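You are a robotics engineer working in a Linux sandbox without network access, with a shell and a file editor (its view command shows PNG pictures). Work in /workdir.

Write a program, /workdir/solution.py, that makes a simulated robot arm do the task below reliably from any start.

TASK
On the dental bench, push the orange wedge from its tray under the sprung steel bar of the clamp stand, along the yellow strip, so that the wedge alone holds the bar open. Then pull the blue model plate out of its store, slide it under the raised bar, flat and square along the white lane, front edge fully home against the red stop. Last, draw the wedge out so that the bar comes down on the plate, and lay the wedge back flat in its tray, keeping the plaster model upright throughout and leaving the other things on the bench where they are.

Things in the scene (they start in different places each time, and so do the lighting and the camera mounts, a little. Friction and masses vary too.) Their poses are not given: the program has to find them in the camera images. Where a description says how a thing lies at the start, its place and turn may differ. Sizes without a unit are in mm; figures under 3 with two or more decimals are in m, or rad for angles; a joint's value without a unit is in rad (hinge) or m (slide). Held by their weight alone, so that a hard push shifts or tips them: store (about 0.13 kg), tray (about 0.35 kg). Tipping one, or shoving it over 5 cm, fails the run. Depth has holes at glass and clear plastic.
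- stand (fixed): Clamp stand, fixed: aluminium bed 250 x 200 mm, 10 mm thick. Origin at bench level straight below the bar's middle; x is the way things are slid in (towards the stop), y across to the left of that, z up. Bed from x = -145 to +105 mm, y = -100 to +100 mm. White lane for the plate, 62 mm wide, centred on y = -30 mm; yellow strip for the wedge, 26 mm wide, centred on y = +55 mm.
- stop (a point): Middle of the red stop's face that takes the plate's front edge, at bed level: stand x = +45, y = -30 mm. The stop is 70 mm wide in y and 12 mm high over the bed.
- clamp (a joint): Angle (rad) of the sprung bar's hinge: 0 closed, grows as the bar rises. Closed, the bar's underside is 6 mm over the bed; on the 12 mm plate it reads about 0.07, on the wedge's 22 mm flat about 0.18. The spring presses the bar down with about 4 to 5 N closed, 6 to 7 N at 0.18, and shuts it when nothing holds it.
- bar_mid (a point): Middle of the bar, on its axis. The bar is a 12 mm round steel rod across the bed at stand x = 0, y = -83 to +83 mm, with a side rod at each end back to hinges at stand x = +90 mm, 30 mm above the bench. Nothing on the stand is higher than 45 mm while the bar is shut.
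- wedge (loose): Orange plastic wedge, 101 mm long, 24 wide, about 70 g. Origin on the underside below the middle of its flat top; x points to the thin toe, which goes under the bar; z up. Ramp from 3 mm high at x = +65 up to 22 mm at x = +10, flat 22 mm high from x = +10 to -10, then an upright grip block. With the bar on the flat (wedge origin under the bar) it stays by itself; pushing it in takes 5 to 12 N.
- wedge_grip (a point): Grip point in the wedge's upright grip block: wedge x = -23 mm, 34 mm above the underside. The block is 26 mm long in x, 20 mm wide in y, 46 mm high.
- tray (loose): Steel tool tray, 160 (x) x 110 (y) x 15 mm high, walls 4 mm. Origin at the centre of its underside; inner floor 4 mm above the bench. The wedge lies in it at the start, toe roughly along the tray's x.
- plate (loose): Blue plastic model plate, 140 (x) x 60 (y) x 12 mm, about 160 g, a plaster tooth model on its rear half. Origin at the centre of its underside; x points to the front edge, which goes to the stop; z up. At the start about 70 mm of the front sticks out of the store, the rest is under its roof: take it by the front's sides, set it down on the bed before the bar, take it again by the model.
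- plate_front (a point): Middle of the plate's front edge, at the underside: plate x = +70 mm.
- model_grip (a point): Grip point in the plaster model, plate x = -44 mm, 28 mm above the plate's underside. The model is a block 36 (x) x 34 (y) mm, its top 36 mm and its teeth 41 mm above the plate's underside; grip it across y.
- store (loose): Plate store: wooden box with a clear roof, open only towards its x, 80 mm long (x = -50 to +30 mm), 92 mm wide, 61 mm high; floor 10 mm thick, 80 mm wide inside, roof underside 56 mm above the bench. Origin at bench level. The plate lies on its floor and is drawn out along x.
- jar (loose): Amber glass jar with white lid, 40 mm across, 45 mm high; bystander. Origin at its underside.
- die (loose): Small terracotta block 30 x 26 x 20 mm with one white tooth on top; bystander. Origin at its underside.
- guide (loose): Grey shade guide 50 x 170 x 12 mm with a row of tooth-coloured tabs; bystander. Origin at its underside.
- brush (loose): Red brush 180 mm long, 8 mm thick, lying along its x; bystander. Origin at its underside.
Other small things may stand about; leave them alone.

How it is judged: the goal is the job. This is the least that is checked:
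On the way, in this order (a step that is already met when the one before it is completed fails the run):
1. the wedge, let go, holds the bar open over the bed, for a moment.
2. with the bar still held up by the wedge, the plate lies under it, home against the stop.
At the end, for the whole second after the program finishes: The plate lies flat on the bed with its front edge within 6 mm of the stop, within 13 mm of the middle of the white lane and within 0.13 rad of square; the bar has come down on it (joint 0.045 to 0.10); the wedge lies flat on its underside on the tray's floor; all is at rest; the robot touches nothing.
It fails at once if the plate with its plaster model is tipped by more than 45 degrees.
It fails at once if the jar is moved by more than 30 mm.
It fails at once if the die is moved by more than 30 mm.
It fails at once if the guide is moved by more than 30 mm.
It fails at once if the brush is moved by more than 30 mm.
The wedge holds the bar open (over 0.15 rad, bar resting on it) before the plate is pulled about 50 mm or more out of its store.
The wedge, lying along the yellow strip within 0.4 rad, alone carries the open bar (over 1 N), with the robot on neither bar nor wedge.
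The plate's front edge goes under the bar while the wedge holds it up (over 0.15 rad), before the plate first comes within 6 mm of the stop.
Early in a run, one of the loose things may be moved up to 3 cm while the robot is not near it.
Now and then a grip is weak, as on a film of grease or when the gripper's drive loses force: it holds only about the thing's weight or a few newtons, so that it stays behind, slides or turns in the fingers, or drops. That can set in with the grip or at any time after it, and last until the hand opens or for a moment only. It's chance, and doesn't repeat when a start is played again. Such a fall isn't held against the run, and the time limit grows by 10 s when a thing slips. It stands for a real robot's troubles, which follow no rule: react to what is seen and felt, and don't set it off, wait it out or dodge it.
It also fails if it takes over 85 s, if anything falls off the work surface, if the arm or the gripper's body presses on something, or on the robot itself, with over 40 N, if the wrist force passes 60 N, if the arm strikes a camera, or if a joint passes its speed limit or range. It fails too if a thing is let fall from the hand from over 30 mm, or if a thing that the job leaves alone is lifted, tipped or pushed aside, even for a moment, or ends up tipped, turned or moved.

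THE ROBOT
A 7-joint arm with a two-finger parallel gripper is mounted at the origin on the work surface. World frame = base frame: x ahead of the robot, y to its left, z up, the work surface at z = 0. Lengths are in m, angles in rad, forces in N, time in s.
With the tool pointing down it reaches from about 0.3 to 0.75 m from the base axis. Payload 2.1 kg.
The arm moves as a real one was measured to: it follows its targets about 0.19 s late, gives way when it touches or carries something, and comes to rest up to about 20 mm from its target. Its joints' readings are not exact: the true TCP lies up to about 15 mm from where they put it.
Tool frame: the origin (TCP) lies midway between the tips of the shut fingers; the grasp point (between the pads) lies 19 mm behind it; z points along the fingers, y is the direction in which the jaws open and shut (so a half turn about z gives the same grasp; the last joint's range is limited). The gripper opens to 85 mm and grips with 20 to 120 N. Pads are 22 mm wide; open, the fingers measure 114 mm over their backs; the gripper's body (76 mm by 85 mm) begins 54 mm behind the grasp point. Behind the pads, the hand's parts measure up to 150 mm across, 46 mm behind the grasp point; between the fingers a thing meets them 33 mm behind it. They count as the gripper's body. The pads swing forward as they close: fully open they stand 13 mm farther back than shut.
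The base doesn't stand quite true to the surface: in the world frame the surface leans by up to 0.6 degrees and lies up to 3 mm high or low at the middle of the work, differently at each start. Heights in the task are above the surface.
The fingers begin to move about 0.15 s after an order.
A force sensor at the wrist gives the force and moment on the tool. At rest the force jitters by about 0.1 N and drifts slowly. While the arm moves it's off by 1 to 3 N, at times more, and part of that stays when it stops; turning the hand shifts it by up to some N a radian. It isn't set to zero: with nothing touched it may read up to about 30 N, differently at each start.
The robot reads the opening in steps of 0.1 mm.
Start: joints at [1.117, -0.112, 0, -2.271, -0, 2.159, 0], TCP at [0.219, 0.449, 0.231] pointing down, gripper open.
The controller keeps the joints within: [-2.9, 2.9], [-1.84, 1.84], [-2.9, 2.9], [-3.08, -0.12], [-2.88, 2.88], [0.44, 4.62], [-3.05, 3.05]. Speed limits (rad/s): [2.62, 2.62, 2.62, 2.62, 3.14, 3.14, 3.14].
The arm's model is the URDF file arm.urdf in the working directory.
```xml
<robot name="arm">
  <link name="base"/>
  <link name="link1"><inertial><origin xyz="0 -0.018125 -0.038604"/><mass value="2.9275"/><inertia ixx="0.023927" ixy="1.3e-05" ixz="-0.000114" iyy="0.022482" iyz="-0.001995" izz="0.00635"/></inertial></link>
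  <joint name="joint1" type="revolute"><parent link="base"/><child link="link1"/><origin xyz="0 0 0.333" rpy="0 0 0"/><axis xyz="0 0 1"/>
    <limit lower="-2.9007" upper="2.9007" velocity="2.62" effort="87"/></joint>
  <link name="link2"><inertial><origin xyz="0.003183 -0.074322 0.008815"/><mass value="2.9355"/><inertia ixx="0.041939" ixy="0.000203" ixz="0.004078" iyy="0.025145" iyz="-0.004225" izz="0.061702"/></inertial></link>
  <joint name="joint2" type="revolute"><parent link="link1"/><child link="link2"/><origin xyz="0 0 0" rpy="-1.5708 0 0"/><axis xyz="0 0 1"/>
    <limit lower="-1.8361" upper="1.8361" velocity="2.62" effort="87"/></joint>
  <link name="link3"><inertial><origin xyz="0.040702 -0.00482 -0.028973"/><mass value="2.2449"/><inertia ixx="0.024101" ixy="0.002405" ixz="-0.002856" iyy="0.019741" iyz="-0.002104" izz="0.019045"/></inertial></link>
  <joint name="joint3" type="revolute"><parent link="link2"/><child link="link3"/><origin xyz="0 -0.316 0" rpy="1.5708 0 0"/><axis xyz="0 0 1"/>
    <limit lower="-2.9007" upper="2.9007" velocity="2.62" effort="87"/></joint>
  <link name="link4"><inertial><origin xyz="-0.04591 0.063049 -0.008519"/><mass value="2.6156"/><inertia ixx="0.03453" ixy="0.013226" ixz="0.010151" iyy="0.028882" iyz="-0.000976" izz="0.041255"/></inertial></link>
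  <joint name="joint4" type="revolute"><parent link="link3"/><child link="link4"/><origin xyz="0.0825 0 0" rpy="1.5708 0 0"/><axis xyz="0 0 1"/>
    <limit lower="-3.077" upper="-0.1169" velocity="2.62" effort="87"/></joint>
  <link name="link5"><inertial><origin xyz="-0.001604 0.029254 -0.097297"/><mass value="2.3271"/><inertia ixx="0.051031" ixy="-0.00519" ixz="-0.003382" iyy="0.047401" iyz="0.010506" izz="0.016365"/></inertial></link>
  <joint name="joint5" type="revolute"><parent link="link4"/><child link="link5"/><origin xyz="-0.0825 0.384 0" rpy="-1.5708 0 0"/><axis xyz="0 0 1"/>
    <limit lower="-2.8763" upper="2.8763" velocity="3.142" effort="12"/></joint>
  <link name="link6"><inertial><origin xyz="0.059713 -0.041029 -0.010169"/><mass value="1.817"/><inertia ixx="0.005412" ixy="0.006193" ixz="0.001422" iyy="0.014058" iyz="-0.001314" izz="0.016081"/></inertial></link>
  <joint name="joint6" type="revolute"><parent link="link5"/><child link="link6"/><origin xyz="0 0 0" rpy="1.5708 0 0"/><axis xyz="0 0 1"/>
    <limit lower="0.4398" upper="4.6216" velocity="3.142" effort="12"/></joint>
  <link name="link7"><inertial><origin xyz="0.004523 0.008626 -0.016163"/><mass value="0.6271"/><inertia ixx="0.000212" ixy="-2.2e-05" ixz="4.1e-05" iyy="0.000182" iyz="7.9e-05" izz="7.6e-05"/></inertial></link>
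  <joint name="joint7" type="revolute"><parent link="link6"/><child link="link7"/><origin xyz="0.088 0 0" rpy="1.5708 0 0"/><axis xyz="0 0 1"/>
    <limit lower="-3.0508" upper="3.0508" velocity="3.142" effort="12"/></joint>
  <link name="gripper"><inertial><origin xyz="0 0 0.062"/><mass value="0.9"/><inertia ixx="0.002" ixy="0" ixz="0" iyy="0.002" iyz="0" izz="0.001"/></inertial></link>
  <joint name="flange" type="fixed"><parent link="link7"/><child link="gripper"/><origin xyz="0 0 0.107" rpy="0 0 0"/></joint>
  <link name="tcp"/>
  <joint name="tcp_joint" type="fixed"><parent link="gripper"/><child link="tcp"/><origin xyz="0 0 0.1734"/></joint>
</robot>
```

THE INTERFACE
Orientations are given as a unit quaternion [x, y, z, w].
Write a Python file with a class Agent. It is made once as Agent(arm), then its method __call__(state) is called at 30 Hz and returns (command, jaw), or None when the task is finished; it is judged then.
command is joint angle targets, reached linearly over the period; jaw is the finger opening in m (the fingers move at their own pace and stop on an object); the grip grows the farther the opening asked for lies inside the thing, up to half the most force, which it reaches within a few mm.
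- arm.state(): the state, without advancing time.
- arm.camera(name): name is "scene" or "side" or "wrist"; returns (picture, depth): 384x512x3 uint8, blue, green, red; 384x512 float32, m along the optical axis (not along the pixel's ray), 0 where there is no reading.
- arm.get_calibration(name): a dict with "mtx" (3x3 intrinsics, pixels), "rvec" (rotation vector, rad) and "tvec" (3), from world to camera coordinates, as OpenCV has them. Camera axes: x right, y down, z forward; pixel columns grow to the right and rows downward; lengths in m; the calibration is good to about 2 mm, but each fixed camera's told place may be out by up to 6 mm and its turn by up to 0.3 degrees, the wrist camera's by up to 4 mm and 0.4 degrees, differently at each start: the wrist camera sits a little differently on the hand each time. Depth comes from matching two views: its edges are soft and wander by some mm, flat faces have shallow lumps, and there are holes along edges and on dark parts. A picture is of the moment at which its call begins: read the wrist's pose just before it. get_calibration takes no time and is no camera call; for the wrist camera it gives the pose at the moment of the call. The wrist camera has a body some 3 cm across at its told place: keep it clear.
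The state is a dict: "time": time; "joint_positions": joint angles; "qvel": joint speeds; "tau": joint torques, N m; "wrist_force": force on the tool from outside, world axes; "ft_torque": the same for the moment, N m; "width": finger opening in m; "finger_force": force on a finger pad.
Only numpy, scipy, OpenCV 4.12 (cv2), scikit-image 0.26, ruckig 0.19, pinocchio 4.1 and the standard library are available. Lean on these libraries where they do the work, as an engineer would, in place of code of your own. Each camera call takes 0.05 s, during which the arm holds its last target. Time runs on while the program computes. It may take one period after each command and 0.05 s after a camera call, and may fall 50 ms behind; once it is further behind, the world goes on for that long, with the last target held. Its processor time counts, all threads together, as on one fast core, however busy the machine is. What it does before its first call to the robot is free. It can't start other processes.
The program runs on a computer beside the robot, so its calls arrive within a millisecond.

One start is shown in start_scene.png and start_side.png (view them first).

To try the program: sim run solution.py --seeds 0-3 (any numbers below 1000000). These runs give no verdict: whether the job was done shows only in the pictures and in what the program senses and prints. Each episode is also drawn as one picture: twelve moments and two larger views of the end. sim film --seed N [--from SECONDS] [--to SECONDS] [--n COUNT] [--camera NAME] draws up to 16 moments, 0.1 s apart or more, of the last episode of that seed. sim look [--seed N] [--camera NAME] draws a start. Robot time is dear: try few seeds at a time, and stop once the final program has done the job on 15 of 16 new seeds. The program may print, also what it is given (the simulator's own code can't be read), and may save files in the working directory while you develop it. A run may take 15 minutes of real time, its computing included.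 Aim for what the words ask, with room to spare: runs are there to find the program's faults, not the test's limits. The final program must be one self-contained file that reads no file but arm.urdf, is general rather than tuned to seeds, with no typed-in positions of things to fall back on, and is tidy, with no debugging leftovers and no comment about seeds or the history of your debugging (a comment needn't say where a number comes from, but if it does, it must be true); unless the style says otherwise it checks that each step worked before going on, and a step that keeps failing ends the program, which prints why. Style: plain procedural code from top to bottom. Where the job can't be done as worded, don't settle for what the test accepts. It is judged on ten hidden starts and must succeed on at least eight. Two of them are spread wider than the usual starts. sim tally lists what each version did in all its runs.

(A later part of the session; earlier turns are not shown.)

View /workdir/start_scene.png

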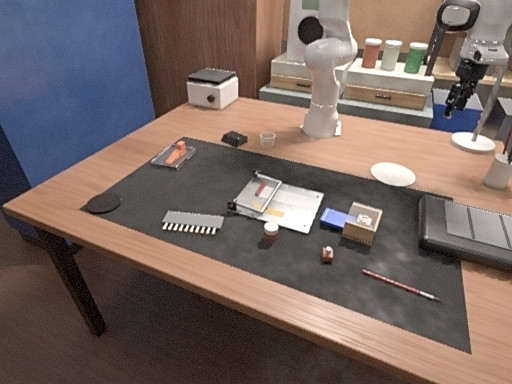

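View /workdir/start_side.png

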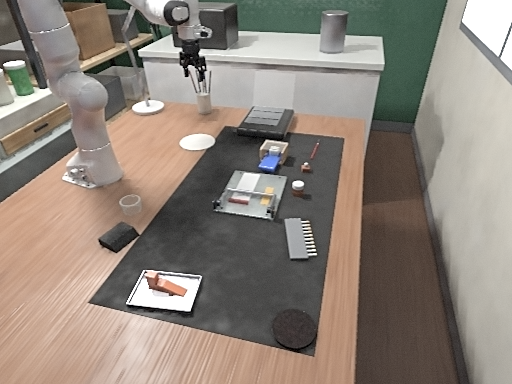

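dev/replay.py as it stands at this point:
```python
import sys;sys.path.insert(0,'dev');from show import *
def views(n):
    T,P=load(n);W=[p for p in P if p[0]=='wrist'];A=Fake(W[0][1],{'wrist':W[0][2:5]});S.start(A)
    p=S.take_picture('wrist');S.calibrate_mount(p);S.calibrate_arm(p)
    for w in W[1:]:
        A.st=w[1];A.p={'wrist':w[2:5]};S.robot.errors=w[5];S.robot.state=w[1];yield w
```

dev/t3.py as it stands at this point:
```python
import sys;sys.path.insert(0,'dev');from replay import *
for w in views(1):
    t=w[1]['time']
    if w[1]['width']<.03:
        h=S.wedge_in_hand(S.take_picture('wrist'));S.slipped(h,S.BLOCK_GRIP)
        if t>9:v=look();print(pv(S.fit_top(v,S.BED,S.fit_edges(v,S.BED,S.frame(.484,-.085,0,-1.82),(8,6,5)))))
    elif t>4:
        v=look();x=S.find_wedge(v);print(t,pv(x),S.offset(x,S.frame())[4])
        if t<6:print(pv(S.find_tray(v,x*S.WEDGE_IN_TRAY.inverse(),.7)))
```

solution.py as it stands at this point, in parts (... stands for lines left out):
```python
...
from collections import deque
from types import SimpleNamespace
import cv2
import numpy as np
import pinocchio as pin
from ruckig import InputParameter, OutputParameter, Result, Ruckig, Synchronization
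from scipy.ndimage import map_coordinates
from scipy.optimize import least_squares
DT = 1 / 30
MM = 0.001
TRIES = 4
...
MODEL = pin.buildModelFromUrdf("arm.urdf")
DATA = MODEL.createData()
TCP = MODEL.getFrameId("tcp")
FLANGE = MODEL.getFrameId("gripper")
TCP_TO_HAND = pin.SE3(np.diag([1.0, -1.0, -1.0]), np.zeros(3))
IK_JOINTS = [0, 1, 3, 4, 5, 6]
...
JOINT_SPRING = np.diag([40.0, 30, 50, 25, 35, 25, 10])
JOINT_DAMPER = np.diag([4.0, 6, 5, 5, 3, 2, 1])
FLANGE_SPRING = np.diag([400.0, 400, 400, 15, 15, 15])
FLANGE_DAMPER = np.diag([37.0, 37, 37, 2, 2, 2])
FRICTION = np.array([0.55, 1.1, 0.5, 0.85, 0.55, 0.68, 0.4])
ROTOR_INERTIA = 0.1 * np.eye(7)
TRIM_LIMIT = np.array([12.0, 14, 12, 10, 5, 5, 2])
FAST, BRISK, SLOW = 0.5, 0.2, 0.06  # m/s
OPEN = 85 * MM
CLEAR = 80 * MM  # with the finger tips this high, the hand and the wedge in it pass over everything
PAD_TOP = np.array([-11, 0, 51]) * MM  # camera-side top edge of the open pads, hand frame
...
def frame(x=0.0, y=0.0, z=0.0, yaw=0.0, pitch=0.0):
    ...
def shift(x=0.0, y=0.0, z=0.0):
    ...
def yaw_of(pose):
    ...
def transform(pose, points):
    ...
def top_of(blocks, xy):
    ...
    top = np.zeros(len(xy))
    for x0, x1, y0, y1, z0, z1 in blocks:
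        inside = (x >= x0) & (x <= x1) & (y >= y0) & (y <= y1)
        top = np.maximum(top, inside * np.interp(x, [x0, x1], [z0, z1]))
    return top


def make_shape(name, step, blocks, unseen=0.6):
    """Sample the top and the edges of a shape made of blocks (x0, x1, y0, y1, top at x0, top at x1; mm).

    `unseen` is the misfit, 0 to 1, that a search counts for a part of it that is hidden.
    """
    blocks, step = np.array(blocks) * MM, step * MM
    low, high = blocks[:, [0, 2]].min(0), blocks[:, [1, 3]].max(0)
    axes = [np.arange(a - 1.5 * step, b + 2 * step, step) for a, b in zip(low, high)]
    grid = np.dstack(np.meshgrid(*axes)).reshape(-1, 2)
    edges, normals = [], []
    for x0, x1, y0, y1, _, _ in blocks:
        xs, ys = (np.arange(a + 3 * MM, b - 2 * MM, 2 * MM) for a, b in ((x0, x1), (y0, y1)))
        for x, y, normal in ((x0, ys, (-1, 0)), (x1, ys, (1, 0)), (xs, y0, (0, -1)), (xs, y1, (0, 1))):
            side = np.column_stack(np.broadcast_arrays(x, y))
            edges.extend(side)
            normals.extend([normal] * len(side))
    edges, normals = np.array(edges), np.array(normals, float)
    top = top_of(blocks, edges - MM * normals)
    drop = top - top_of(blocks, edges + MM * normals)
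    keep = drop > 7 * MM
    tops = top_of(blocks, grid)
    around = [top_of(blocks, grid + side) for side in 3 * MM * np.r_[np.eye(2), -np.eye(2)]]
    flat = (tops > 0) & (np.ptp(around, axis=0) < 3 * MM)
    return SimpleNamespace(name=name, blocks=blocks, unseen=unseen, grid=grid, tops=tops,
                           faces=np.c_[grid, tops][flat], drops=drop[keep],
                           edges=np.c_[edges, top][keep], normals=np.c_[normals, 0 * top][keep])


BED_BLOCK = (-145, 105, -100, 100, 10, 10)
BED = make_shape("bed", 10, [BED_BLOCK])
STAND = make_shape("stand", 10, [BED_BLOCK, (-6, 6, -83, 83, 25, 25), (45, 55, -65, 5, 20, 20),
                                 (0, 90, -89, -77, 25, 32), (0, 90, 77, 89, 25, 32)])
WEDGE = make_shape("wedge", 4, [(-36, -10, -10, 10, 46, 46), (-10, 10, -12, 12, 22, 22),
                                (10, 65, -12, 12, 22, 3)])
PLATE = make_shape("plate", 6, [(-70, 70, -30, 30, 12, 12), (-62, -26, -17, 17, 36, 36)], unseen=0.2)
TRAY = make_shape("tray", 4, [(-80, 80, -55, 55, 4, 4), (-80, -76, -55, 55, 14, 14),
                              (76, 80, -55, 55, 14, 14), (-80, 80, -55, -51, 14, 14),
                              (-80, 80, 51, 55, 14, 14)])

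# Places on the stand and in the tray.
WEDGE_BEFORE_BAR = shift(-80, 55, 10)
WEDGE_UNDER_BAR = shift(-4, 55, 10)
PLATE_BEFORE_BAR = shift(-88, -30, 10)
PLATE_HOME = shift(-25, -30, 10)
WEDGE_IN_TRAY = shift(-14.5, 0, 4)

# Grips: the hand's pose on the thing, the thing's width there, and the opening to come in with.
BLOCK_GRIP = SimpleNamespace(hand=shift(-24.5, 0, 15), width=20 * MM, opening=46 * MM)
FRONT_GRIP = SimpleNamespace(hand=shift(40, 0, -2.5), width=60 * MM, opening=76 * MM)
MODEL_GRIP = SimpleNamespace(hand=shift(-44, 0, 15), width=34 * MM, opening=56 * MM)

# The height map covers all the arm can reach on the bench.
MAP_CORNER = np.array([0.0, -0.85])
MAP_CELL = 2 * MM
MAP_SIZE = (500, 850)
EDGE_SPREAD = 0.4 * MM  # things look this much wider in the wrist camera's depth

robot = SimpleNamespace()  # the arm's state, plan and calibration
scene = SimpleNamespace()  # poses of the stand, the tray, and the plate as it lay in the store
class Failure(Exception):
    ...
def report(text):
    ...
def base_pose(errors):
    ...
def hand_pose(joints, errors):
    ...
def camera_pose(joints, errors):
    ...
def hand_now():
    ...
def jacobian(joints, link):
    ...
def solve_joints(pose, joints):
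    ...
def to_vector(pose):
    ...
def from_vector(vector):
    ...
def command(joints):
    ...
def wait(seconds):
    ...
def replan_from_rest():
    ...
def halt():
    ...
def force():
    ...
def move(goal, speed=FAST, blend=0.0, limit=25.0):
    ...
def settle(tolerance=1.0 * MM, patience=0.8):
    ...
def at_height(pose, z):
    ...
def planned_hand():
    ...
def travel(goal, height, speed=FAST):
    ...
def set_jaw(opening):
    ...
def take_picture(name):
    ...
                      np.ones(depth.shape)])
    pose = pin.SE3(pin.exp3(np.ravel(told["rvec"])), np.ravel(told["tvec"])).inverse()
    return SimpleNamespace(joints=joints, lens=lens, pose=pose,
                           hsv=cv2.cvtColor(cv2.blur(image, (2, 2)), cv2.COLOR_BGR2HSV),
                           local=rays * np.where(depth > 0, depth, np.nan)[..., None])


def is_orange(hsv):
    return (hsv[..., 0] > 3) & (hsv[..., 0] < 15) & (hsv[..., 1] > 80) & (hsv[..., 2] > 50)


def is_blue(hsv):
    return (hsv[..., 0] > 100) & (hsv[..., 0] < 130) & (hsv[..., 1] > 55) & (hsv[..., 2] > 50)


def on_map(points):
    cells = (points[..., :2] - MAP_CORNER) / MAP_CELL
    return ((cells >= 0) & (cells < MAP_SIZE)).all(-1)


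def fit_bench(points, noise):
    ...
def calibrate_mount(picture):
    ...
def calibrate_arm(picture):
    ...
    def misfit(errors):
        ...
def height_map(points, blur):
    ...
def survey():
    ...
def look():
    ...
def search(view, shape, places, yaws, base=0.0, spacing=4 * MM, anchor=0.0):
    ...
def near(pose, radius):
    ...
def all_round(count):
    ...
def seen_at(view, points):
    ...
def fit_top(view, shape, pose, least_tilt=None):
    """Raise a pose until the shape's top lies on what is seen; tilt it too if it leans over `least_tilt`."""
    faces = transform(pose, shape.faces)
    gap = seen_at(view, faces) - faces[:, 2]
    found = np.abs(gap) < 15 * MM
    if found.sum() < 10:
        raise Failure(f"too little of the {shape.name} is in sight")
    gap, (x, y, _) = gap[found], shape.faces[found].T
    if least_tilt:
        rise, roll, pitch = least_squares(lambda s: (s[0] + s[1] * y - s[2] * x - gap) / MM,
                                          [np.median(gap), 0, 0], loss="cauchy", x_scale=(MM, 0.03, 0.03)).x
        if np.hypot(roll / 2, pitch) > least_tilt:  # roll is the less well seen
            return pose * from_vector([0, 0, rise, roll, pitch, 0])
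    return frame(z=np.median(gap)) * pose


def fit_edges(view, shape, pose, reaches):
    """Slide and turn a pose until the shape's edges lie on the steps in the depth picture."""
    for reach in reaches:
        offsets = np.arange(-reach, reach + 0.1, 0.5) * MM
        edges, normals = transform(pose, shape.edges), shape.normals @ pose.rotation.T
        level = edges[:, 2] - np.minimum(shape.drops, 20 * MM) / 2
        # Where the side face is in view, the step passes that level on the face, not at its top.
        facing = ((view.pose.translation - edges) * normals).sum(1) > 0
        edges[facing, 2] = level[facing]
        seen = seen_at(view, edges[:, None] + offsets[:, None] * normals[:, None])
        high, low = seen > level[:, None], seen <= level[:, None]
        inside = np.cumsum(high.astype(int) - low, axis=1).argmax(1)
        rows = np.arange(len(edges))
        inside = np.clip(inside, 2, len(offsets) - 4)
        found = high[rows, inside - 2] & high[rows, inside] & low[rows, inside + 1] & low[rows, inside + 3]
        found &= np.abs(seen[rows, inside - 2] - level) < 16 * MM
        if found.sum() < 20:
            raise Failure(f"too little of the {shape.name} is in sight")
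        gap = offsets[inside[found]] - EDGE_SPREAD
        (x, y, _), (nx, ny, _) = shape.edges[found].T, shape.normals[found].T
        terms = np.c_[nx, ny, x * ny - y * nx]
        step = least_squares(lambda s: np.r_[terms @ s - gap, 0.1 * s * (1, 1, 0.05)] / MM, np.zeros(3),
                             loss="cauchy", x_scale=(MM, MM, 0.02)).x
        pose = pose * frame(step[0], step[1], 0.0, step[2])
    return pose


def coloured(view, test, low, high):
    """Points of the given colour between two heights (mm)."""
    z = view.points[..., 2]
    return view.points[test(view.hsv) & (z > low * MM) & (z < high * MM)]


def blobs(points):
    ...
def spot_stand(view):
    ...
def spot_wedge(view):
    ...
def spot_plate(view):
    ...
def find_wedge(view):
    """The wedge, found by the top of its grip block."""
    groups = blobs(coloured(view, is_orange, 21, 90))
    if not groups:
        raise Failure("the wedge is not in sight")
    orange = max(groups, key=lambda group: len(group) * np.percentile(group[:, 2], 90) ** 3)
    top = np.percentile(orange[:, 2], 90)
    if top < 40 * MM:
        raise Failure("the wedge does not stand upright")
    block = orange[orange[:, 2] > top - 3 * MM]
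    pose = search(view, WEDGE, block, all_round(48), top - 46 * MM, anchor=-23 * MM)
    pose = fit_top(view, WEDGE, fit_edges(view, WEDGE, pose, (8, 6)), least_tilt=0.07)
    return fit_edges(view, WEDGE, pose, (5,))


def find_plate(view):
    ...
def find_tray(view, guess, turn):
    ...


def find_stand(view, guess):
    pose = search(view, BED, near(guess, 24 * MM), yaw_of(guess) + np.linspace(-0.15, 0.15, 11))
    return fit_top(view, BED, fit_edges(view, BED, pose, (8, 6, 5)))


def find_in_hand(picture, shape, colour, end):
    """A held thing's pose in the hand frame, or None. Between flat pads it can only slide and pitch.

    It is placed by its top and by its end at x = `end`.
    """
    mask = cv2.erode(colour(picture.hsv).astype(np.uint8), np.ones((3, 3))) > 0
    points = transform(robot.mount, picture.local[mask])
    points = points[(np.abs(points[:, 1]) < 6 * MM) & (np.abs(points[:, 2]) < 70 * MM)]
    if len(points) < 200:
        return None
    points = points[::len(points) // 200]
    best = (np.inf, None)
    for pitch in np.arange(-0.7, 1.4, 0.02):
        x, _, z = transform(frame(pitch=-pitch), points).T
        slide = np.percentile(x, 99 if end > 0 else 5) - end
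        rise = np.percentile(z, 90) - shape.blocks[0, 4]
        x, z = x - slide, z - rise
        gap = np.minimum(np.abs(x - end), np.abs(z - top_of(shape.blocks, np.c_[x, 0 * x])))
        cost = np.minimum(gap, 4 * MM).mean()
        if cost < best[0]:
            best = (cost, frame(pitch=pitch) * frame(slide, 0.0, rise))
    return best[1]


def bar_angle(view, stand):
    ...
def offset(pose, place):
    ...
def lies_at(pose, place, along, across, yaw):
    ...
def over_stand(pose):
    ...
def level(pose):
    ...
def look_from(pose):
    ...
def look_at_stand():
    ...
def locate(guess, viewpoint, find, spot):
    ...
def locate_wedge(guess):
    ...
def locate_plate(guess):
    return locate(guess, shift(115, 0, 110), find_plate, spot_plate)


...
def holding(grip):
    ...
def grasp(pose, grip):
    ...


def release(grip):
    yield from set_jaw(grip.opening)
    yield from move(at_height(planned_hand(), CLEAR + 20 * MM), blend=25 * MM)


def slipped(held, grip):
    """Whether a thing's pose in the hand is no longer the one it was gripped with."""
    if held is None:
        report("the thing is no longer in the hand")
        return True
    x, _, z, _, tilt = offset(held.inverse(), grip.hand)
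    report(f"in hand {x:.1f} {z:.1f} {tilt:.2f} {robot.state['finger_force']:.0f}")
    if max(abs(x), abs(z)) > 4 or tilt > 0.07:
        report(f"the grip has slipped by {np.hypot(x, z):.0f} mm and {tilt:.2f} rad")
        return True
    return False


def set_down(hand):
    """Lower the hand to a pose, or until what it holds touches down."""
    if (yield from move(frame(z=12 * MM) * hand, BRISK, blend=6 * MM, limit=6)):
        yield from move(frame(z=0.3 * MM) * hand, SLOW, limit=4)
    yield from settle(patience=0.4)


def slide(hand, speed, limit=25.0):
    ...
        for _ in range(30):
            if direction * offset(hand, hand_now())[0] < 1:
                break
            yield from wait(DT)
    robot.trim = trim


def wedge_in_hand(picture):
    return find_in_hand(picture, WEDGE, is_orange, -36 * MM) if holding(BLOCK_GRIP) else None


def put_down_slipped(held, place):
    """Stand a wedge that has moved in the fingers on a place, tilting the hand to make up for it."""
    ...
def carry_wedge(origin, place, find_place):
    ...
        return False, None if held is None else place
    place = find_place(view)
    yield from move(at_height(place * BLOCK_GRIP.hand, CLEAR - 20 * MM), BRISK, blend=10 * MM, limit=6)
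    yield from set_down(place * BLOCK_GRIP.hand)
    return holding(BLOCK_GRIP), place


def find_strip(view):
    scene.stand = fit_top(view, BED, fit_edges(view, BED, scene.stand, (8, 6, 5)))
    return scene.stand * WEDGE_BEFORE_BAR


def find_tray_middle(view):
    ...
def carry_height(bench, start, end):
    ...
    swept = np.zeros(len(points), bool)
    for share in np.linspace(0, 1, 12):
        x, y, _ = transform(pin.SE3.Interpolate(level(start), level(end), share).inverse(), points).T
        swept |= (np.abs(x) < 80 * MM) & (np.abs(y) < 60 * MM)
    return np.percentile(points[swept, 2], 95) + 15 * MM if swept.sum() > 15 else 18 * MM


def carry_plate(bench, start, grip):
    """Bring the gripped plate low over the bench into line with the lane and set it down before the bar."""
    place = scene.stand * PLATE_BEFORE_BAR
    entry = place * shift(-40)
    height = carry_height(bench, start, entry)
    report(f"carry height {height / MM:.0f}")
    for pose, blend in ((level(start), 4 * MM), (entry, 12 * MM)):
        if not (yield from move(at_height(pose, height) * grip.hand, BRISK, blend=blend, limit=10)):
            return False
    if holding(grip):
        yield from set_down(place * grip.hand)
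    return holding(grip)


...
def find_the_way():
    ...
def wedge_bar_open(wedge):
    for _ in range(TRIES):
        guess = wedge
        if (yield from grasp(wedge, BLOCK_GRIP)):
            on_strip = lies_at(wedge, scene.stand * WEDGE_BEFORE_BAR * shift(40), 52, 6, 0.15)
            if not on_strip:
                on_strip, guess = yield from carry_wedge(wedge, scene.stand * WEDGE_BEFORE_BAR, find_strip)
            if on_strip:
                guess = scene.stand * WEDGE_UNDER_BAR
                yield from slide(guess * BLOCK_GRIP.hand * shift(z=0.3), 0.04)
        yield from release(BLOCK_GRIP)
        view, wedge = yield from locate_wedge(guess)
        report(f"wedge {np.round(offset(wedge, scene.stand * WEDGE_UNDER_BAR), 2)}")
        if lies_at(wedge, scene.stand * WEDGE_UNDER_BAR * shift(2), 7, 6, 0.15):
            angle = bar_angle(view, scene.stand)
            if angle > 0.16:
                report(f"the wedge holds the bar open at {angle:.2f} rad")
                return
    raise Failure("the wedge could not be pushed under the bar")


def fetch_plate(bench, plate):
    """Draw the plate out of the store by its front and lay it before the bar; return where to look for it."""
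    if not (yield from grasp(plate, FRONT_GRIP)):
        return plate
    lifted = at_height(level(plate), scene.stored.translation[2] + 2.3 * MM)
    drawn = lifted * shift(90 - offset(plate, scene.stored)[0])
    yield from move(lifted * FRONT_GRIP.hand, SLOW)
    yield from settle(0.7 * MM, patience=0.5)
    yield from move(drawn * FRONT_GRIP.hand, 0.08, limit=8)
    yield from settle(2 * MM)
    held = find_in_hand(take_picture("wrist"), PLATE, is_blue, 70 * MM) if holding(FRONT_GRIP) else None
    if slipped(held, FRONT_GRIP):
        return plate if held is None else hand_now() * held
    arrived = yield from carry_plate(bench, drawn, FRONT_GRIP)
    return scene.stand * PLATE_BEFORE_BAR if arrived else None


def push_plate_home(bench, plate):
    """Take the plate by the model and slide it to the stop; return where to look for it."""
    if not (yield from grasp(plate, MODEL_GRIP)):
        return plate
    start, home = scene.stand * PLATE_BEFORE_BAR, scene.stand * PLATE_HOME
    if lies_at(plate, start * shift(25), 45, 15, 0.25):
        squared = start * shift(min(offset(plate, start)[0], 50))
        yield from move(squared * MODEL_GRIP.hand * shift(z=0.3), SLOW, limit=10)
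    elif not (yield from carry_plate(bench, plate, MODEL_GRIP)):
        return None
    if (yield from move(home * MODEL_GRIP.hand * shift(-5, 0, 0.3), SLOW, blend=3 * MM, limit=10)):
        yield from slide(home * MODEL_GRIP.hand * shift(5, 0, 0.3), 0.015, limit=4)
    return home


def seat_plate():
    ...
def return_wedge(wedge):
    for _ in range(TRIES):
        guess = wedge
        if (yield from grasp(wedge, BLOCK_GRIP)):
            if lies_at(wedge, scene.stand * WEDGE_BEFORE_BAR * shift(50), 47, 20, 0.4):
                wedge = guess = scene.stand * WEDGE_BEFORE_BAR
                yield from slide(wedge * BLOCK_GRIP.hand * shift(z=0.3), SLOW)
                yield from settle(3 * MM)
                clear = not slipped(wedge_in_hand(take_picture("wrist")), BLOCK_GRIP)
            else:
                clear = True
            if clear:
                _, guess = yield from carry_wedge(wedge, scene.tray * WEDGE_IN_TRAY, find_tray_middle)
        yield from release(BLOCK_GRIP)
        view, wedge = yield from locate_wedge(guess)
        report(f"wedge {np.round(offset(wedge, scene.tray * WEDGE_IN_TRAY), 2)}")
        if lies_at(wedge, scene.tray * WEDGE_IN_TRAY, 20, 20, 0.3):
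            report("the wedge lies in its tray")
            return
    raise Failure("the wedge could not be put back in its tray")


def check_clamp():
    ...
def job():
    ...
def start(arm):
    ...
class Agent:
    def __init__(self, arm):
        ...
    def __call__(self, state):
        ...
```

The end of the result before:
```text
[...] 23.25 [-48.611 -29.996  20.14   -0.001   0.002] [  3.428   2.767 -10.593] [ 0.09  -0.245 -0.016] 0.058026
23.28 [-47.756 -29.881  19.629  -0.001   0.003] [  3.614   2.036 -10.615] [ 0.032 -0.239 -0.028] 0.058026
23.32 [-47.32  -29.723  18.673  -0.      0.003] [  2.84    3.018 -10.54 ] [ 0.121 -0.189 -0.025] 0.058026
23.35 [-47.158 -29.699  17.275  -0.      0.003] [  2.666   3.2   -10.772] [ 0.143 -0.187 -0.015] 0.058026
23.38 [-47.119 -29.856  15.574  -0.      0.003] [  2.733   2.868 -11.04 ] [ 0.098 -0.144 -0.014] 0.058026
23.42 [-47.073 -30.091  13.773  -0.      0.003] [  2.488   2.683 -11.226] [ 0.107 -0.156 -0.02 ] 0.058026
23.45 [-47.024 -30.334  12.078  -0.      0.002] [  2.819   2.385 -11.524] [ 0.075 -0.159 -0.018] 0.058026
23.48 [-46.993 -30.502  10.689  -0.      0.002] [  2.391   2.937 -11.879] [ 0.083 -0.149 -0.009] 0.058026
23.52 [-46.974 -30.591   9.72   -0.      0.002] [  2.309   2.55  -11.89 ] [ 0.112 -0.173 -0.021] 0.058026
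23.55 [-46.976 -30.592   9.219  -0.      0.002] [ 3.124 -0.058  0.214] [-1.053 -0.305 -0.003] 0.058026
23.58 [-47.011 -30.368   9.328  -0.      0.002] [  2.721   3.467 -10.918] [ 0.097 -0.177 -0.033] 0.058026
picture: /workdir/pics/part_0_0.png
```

```bash
cd /workdir; cat > dev/ed.py <<'E'
s=open('solution.py').read()
def rep(a,b):
    global s
    assert a in s,a
    s=s.replace(a,b)
def between(a,b,new):
    global s
    i=s.index(a);j=s.index(b,i);s=s[:i]+new+s[j:]
def save():open('solution.py','w').write(s)
E
python3 - <<'E'
exec(open('dev/ed.py').read())
rep("def make_shape(name, step, blocks, unseen=0.6):","def make_shape(name, step, blocks, unseen=0.2):")
rep("(0, 90, 77, 89, 25, 32)])","(0, 90, 77, 89, 25, 32)], unseen=0.6)")
rep("(10, 65, -12, 12, 22, 3)])","(10, 65, -12, 12, 22, 3)], unseen=0.5)")
rep("36, 36)], unseen=0.2)","36, 36)])")
rep("        if found.sum() < 20:\n","        if np.abs(shape.normals[found, :2]).sum(0).min() < 5:\n")
rep("return fit_edges(view, WEDGE, pose, (5,))","return fit_edges(view, WEDGE, pose, (8, 5))")
rep('''            return pose * from_vector([0, 0, rise, roll, pitch, 0])''','''            top = frame(z=shape.tops.max())
            return pose * top * from_vector([0, 0, rise, roll, pitch, 0]) * top.inverse()''')
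rep("shift(115, 0, 110)","shift(100, 0, 110)")
between("# Grips:","# The height map",'''# Grips: the hand's pose on the thing, the thing's width there, the opening to come in with,
# and what the wrist camera knows the held thing by (see find_in_hand).
BLOCK_GRIP = SimpleNamespace(hand=shift(-24.5, 0, 15), width=20 * MM, opening=46 * MM,
                             shape=WEDGE, colour=ORANGE, end=-36 * MM)
FRONT_GRIP = SimpleNamespace(hand=shift(40, 0, -2.5), width=60 * MM, opening=76 * MM,
                             shape=PLATE, colour=BLUE, end=70 * MM)
MODEL_GRIP = SimpleNamespace(hand=shift(-44, 0, 15), width=34 * MM, opening=56 * MM)
PLATE_WEIGHT = 1.6

''')
rep("# Places on the stand","ORANGE = ((4, 80, 50), (14, 255, 255))  # HSV ranges\nBLUE = ((100, 55, 50), (130, 255, 255))\n\n# Places on the stand")
between("def is_orange","def on_map",'''def has_colour(picture, colour):
    return np.all((picture.hsv >= colour[0]) & (picture.hsv <= colour[1]), axis=-1)


''')
rep("def coloured(view, test, low, high)","def coloured(view, colour, low, high)");rep("test(view.hsv)","has_colour(view, colour)")
between("def find_in_hand","    points = transform(robot.mount",'''def find_in_hand(picture, grip):
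    """The hand's pose on what it holds, or None. Between flat pads a thing can only slide and pitch.

    The thing is placed by its top and by its end at x = `grip.end`.
    """
    if not holding(grip):
        return None
    shape, end = grip.shape, grip.end
    mask = cv2.erode(has_colour(picture, grip.colour).astype(np.uint8), np.ones((3, 3))) > 0
''')
rep("            best = (cost, frame(pitch=pitch) * frame(slide, 0.0, rise))\n    return best[1]","            best = (cost, frame(pitch=pitch) * frame(slide, 0.0, rise))\n    return best[1].inverse()")
between("def slipped(","def set_down",'''def hold_on(grip):
    """The hand's pose on the thing it has just gripped: as planned, unless it clearly is not."""
    seen = find_in_hand(take_picture("wrist"), grip)
    return grip.hand if seen is None or lies_at(seen, grip.hand, 2, 2, 0.1) else seen


def slipped(seen, hold):
    """Whether the hand's pose on a thing is no longer the one it gripped it with."""
    if seen is None:
        report("the hand has lost what it held")
        return True
    x, _, z, _, tilt = offset(seen, hold)
    report(f"in hand {x:.1f} {z:.1f} {tilt:.2f} {robot.state['finger_force']:.0f}")
    if max(abs(x), abs(z)) > 4 or tilt > 0.07:
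        report(f"the grip has slipped by {np.hypot(x, z):.0f} mm and {tilt:.2f} rad")
        return True
    return False


''')
between("def wedge_in_hand","def find_strip",'''def put_down_slipped(seen, place):
    """Stand a wedge that has moved in the fingers on a place, tilting the hand to make up for it."""
    if seen is None:
        return
    pitch = np.clip(pin.rpy.matrixToRpy(seen.rotation)[1], -0.6, 0.6)
    hand = level_at(place) * frame(*(seen * shift(z=19)).translation, pitch=pitch) * shift(z=-19)
    yield from move(at_height(hand, planned_hand().translation[2]), BRISK)
    yield from set_down(hand)


def carry_wedge(hold, origin, place, find_place):
    """Carry the gripped wedge to a place, which is found anew from above it, and set it down.

    Returns whether it got there firmly held, and where to look for it (None if it fell on the way).
    """
    yield from move(at_height(planned_hand(), CLEAR))
    yield from settle(3 * MM)
    seen = find_in_hand(take_picture("wrist"), BLOCK_GRIP)
    if slipped(seen, hold):
        yield from put_down_slipped(seen, origin)
        return False, origin
    yield from move(at_height(place * hold, CLEAR))
    view = yield from look()
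    seen = find_in_hand(view, BLOCK_GRIP)
    if seen is not None:
        place = find_place(view)
    if slipped(seen, hold):
        yield from put_down_slipped(seen, place)
        return False, None if seen is None else place
    yield from move(at_height(place * hold, CLEAR - 20 * MM), BRISK, blend=10 * MM, limit=6)
    yield from set_down(place * hold)
    return holding(BLOCK_GRIP), place


''')
rep("level_at(place)","at_height(level(place), place.translation[2])")
rep('''def carry_plate(bench, start, grip):''','''def take_weight(weight):
    robot.trim = robot.trim + weight * jacobian(robot.plan[-1], TCP)[2]


def carry_plate(bench, start, grip, hold):''')
rep("at_height(pose, height) * grip.hand","at_height(pose, height) * hold");rep("set_down(place * grip.hand)","set_down(place * hold)")
rep('''            on_strip = lies_at(wedge, scene.stand * WEDGE_BEFORE_BAR * shift(40)''','''            hold = hold_on(BLOCK_GRIP)
            on_strip = lies_at(wedge, scene.stand * WEDGE_BEFORE_BAR * shift(40)''')
rep("carry_wedge(wedge, scene","carry_wedge(hold, wedge, scene")
rep("slide(guess * BLOCK_GRIP.hand *","slide(guess * hold *")
between("    lifted = at_height(level(plate)","    return scene.stand * PLATE_BEFORE_BAR if",'''    hold = hold_on(FRONT_GRIP)
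    take_weight(PLATE_WEIGHT)
    # Nose up, the front clears the stand's bed while the model stays below the roof.
    lifted = at_height(level(plate), scene.stored.translation[2] + 3.5 * MM) * frame(pitch=-0.03)
    drawn = frame(*lifted.rotation[:2, 0] * (90 - offset(plate, scene.stored)[0]) * MM) * lifted
    yield from move(lifted * hold, SLOW)
    yield from settle(patience=0.5)
    if not (yield from move(drawn * hold, 0.08, limit=8)):
        report("the plate caught on something")
        return hand_now() * hold.inverse()
    yield from settle(2 * MM)
    seen = find_in_hand(take_picture("wrist"), FRONT_GRIP)
    if slipped(seen, hold):
        return plate if seen is None else hand_now() * seen.inverse()
    arrived = yield from carry_plate(bench, drawn, FRONT_GRIP, seen)
''')
rep("carry_plate(bench, plate, MODEL_GRIP)","carry_plate(bench, plate, MODEL_GRIP, MODEL_GRIP.hand)")
between("            if lies_at(wedge, scene.stand * WEDGE_BEFORE_BAR * shift(50)","        report(f\"wedge {np.round(offset(wedge, scene.tray",'''            hold, clear = hold_on(BLOCK_GRIP), True
            if lies_at(wedge, scene.stand * WEDGE_BEFORE_BAR * shift(50), 47, 20, 0.4):
                wedge = guess = scene.stand * WEDGE_BEFORE_BAR
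                yield from slide(wedge * hold * shift(z=0.3), SLOW)
                yield from settle(3 * MM)
                clear = not slipped(find_in_hand(take_picture("wrist"), BLOCK_GRIP), hold)
            if clear:
                _, guess = yield from carry_wedge(hold, wedge, scene.tray * WEDGE_IN_TRAY, find_tray_middle)
        yield from release(BLOCK_GRIP)
        view, wedge = yield from locate_wedge(guess)
        if np.linalg.norm(wedge.translation - scene.tray.translation) < 60 * MM:
            find_tray_middle(view)
''')
rep("is_orange","ORANGE");rep("is_blue","BLUE")
save()
E
cat > dev/t3.py <<'E'
import sys;sys.path.insert(0,'dev');from replay import *
out=[]
for w in views(2):
    t=w[1]['time'];im=w[3].copy()
    if w[1]['width']<.03:
        S.slipped(S.find_in_hand(S.take_picture('wrist'),S.BLOCK_GRIP),S.BLOCK_GRIP.hand)
    if t<6 and t>5 or 39<t<56:
        v=look();tr=S.find_tray(v,S.frame(.486,-.438,0,-.2),.3);print(t,pv(tr));draw(im,v.pose,v.lens,S.TRAY,tr)
        if w[1]['width']>.03:x=S.find_wedge(v);print('   ',np.array(S.offset(x,tr)));draw(im,v.pose,v.lens,S.WEDGE,x,(255,0,0))
        out.append(im)
cv2.imwrite('m.png',np.vstack([np.hstack(out[:3]),np.hstack(out[3:6])]))
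E
OMP_NUM_THREADS=1 python3 dev/t3.py
```

View /workdir/m.png

```text
5.2917 [ 486.541 -438.667   -0.409   -0.206]
    [-11.553  -4.422   3.946  -0.095   0.   ]
  8.4 s  in hand 0.2 -0.2 0.00 59
 10.3 s  in hand -0.1 -0.3 0.00 59
 36.7 s  in hand -0.2 -0.4 0.00 60
 37.6 s  in hand -0.4 -0.4 0.00 60
 39.6 s  in hand -0.1 -0.5 0.00 60
39.5833 [ 490.964 -435.856   -0.578   -0.199]
Traceback (most recent call last):
  File "/workdir/dev/t3.py", line 8, in <module>
    v=look();tr=S.find_tray(v,S.frame(.486,-.438,0,-.2),.3);print(t,pv(tr));draw(im,v.pose,v.lens,S.TRAY,tr)
                ~~~~~~~~~~~^^^^^^^^^^^^^^^^^^^^^^^^^^^^^^^^
  File "/workdir/solution.py", line 583, in find_tray
    return fit_top(view, TRAY, fit_edges(view, TRAY, pose, (4, 4, 3)))
                               ~~~~~~~~~^^^^^^^^^^^^^^^^^^^^^^^^^^^^^
  File "/workdir/solution.py", line 499, in fit_edges
    raise Failure(f"too little of the {shape.name} is in sight")
solution.Failure: too little of the tray is in sight
```

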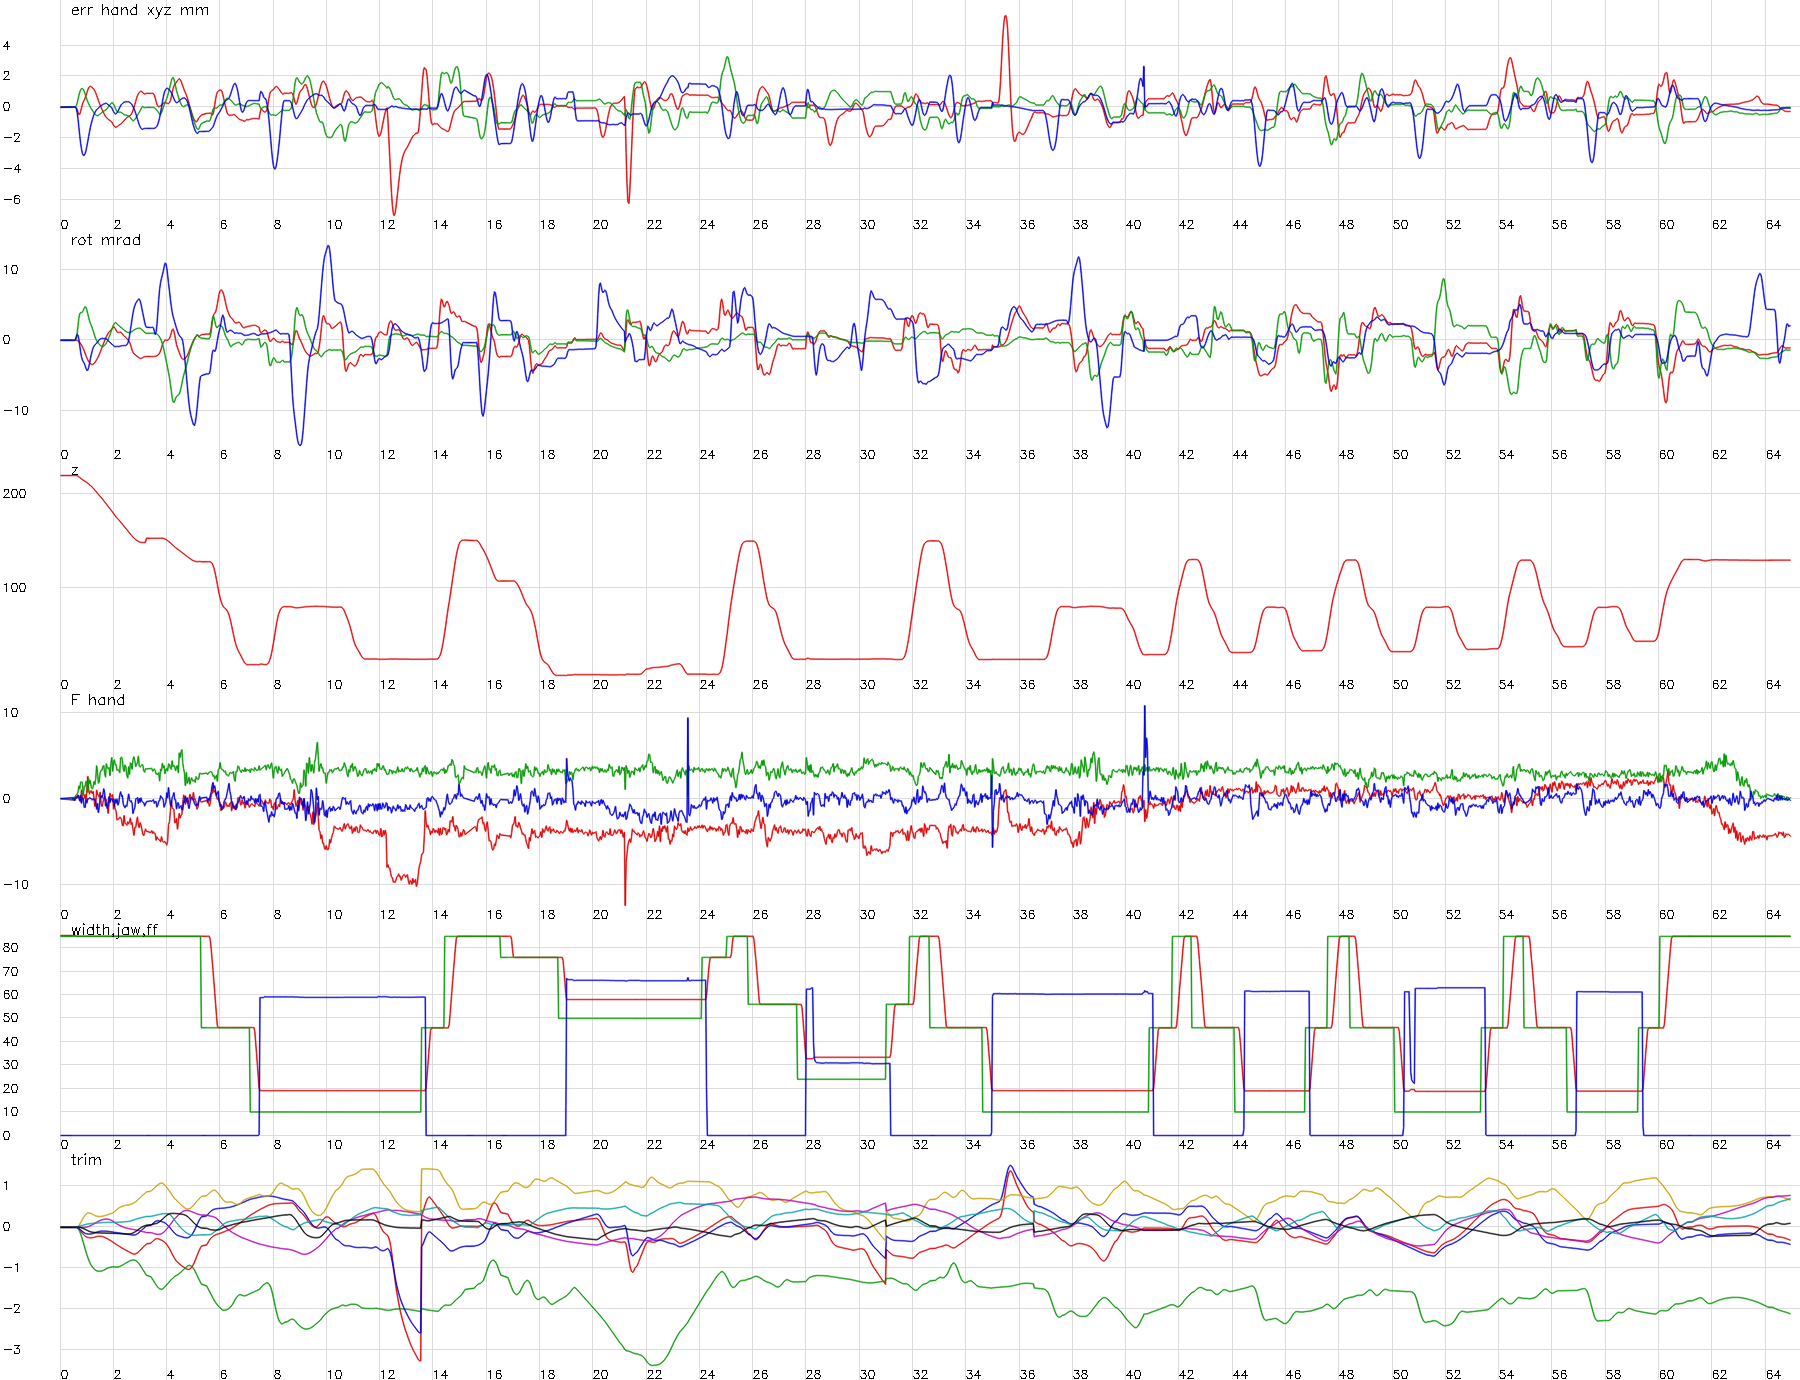

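```bash
cd /workdir; python3 - <<'E'
exec(open('dev/ed.py').read())
rep("        inside = np.cumsum(high.astype(int) - low, axis=1).argmax(1)\n","        run = np.cumsum(high.astype(int) - low, axis=1)\n        inside = (run - np.minimum(np.minimum.accumulate(run, axis=1), 0)).argmax(1)  # end of the high stretch\n")
rep("pose, (4, 4, 3))","pose, (8, 6, 4))")
save()
E
OMP_NUM_THREADS=1 python3 dev/t3.py
```

View /workdir/m.png

```text
5.2917 [ 486.469 -438.654   -0.447   -0.206]
    [-11.48   -4.42    3.984  -0.095   0.   ]
  8.4 s  in hand 0.2 -0.2 0.00 59
 10.3 s  in hand -0.1 -0.3 0.00 59
 36.7 s  in hand -0.2 -0.4 0.00 60
 37.6 s  in hand -0.4 -0.4 0.00 60
 39.6 s  in hand -0.1 -0.5 0.00 60
39.5833 [ 490.969 -435.798   -0.61    -0.197]
Traceback (most recent call last):
  File "/workdir/dev/t3.py", line 8, in <module>
    v=look();tr=S.find_tray(v,S.frame(.486,-.438,0,-.2),.3);print(t,pv(tr));draw(im,v.pose,v.lens,S.TRAY,tr)
                ~~~~~~~~~~~^^^^^^^^^^^^^^^^^^^^^^^^^^^^^^^^
  File "/workdir/solution.py", line 584, in find_tray
    return fit_top(view, TRAY, fit_edges(view, TRAY, pose, (8, 6, 4)))
                               ~~~~~~~~~^^^^^^^^^^^^^^^^^^^^^^^^^^^^^
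  File "/workdir/solution.py", line 500, in fit_edges
    raise Failure(f"too little of the {shape.name} is in sight")
solution.Failure: too little of the tray is in sight
```

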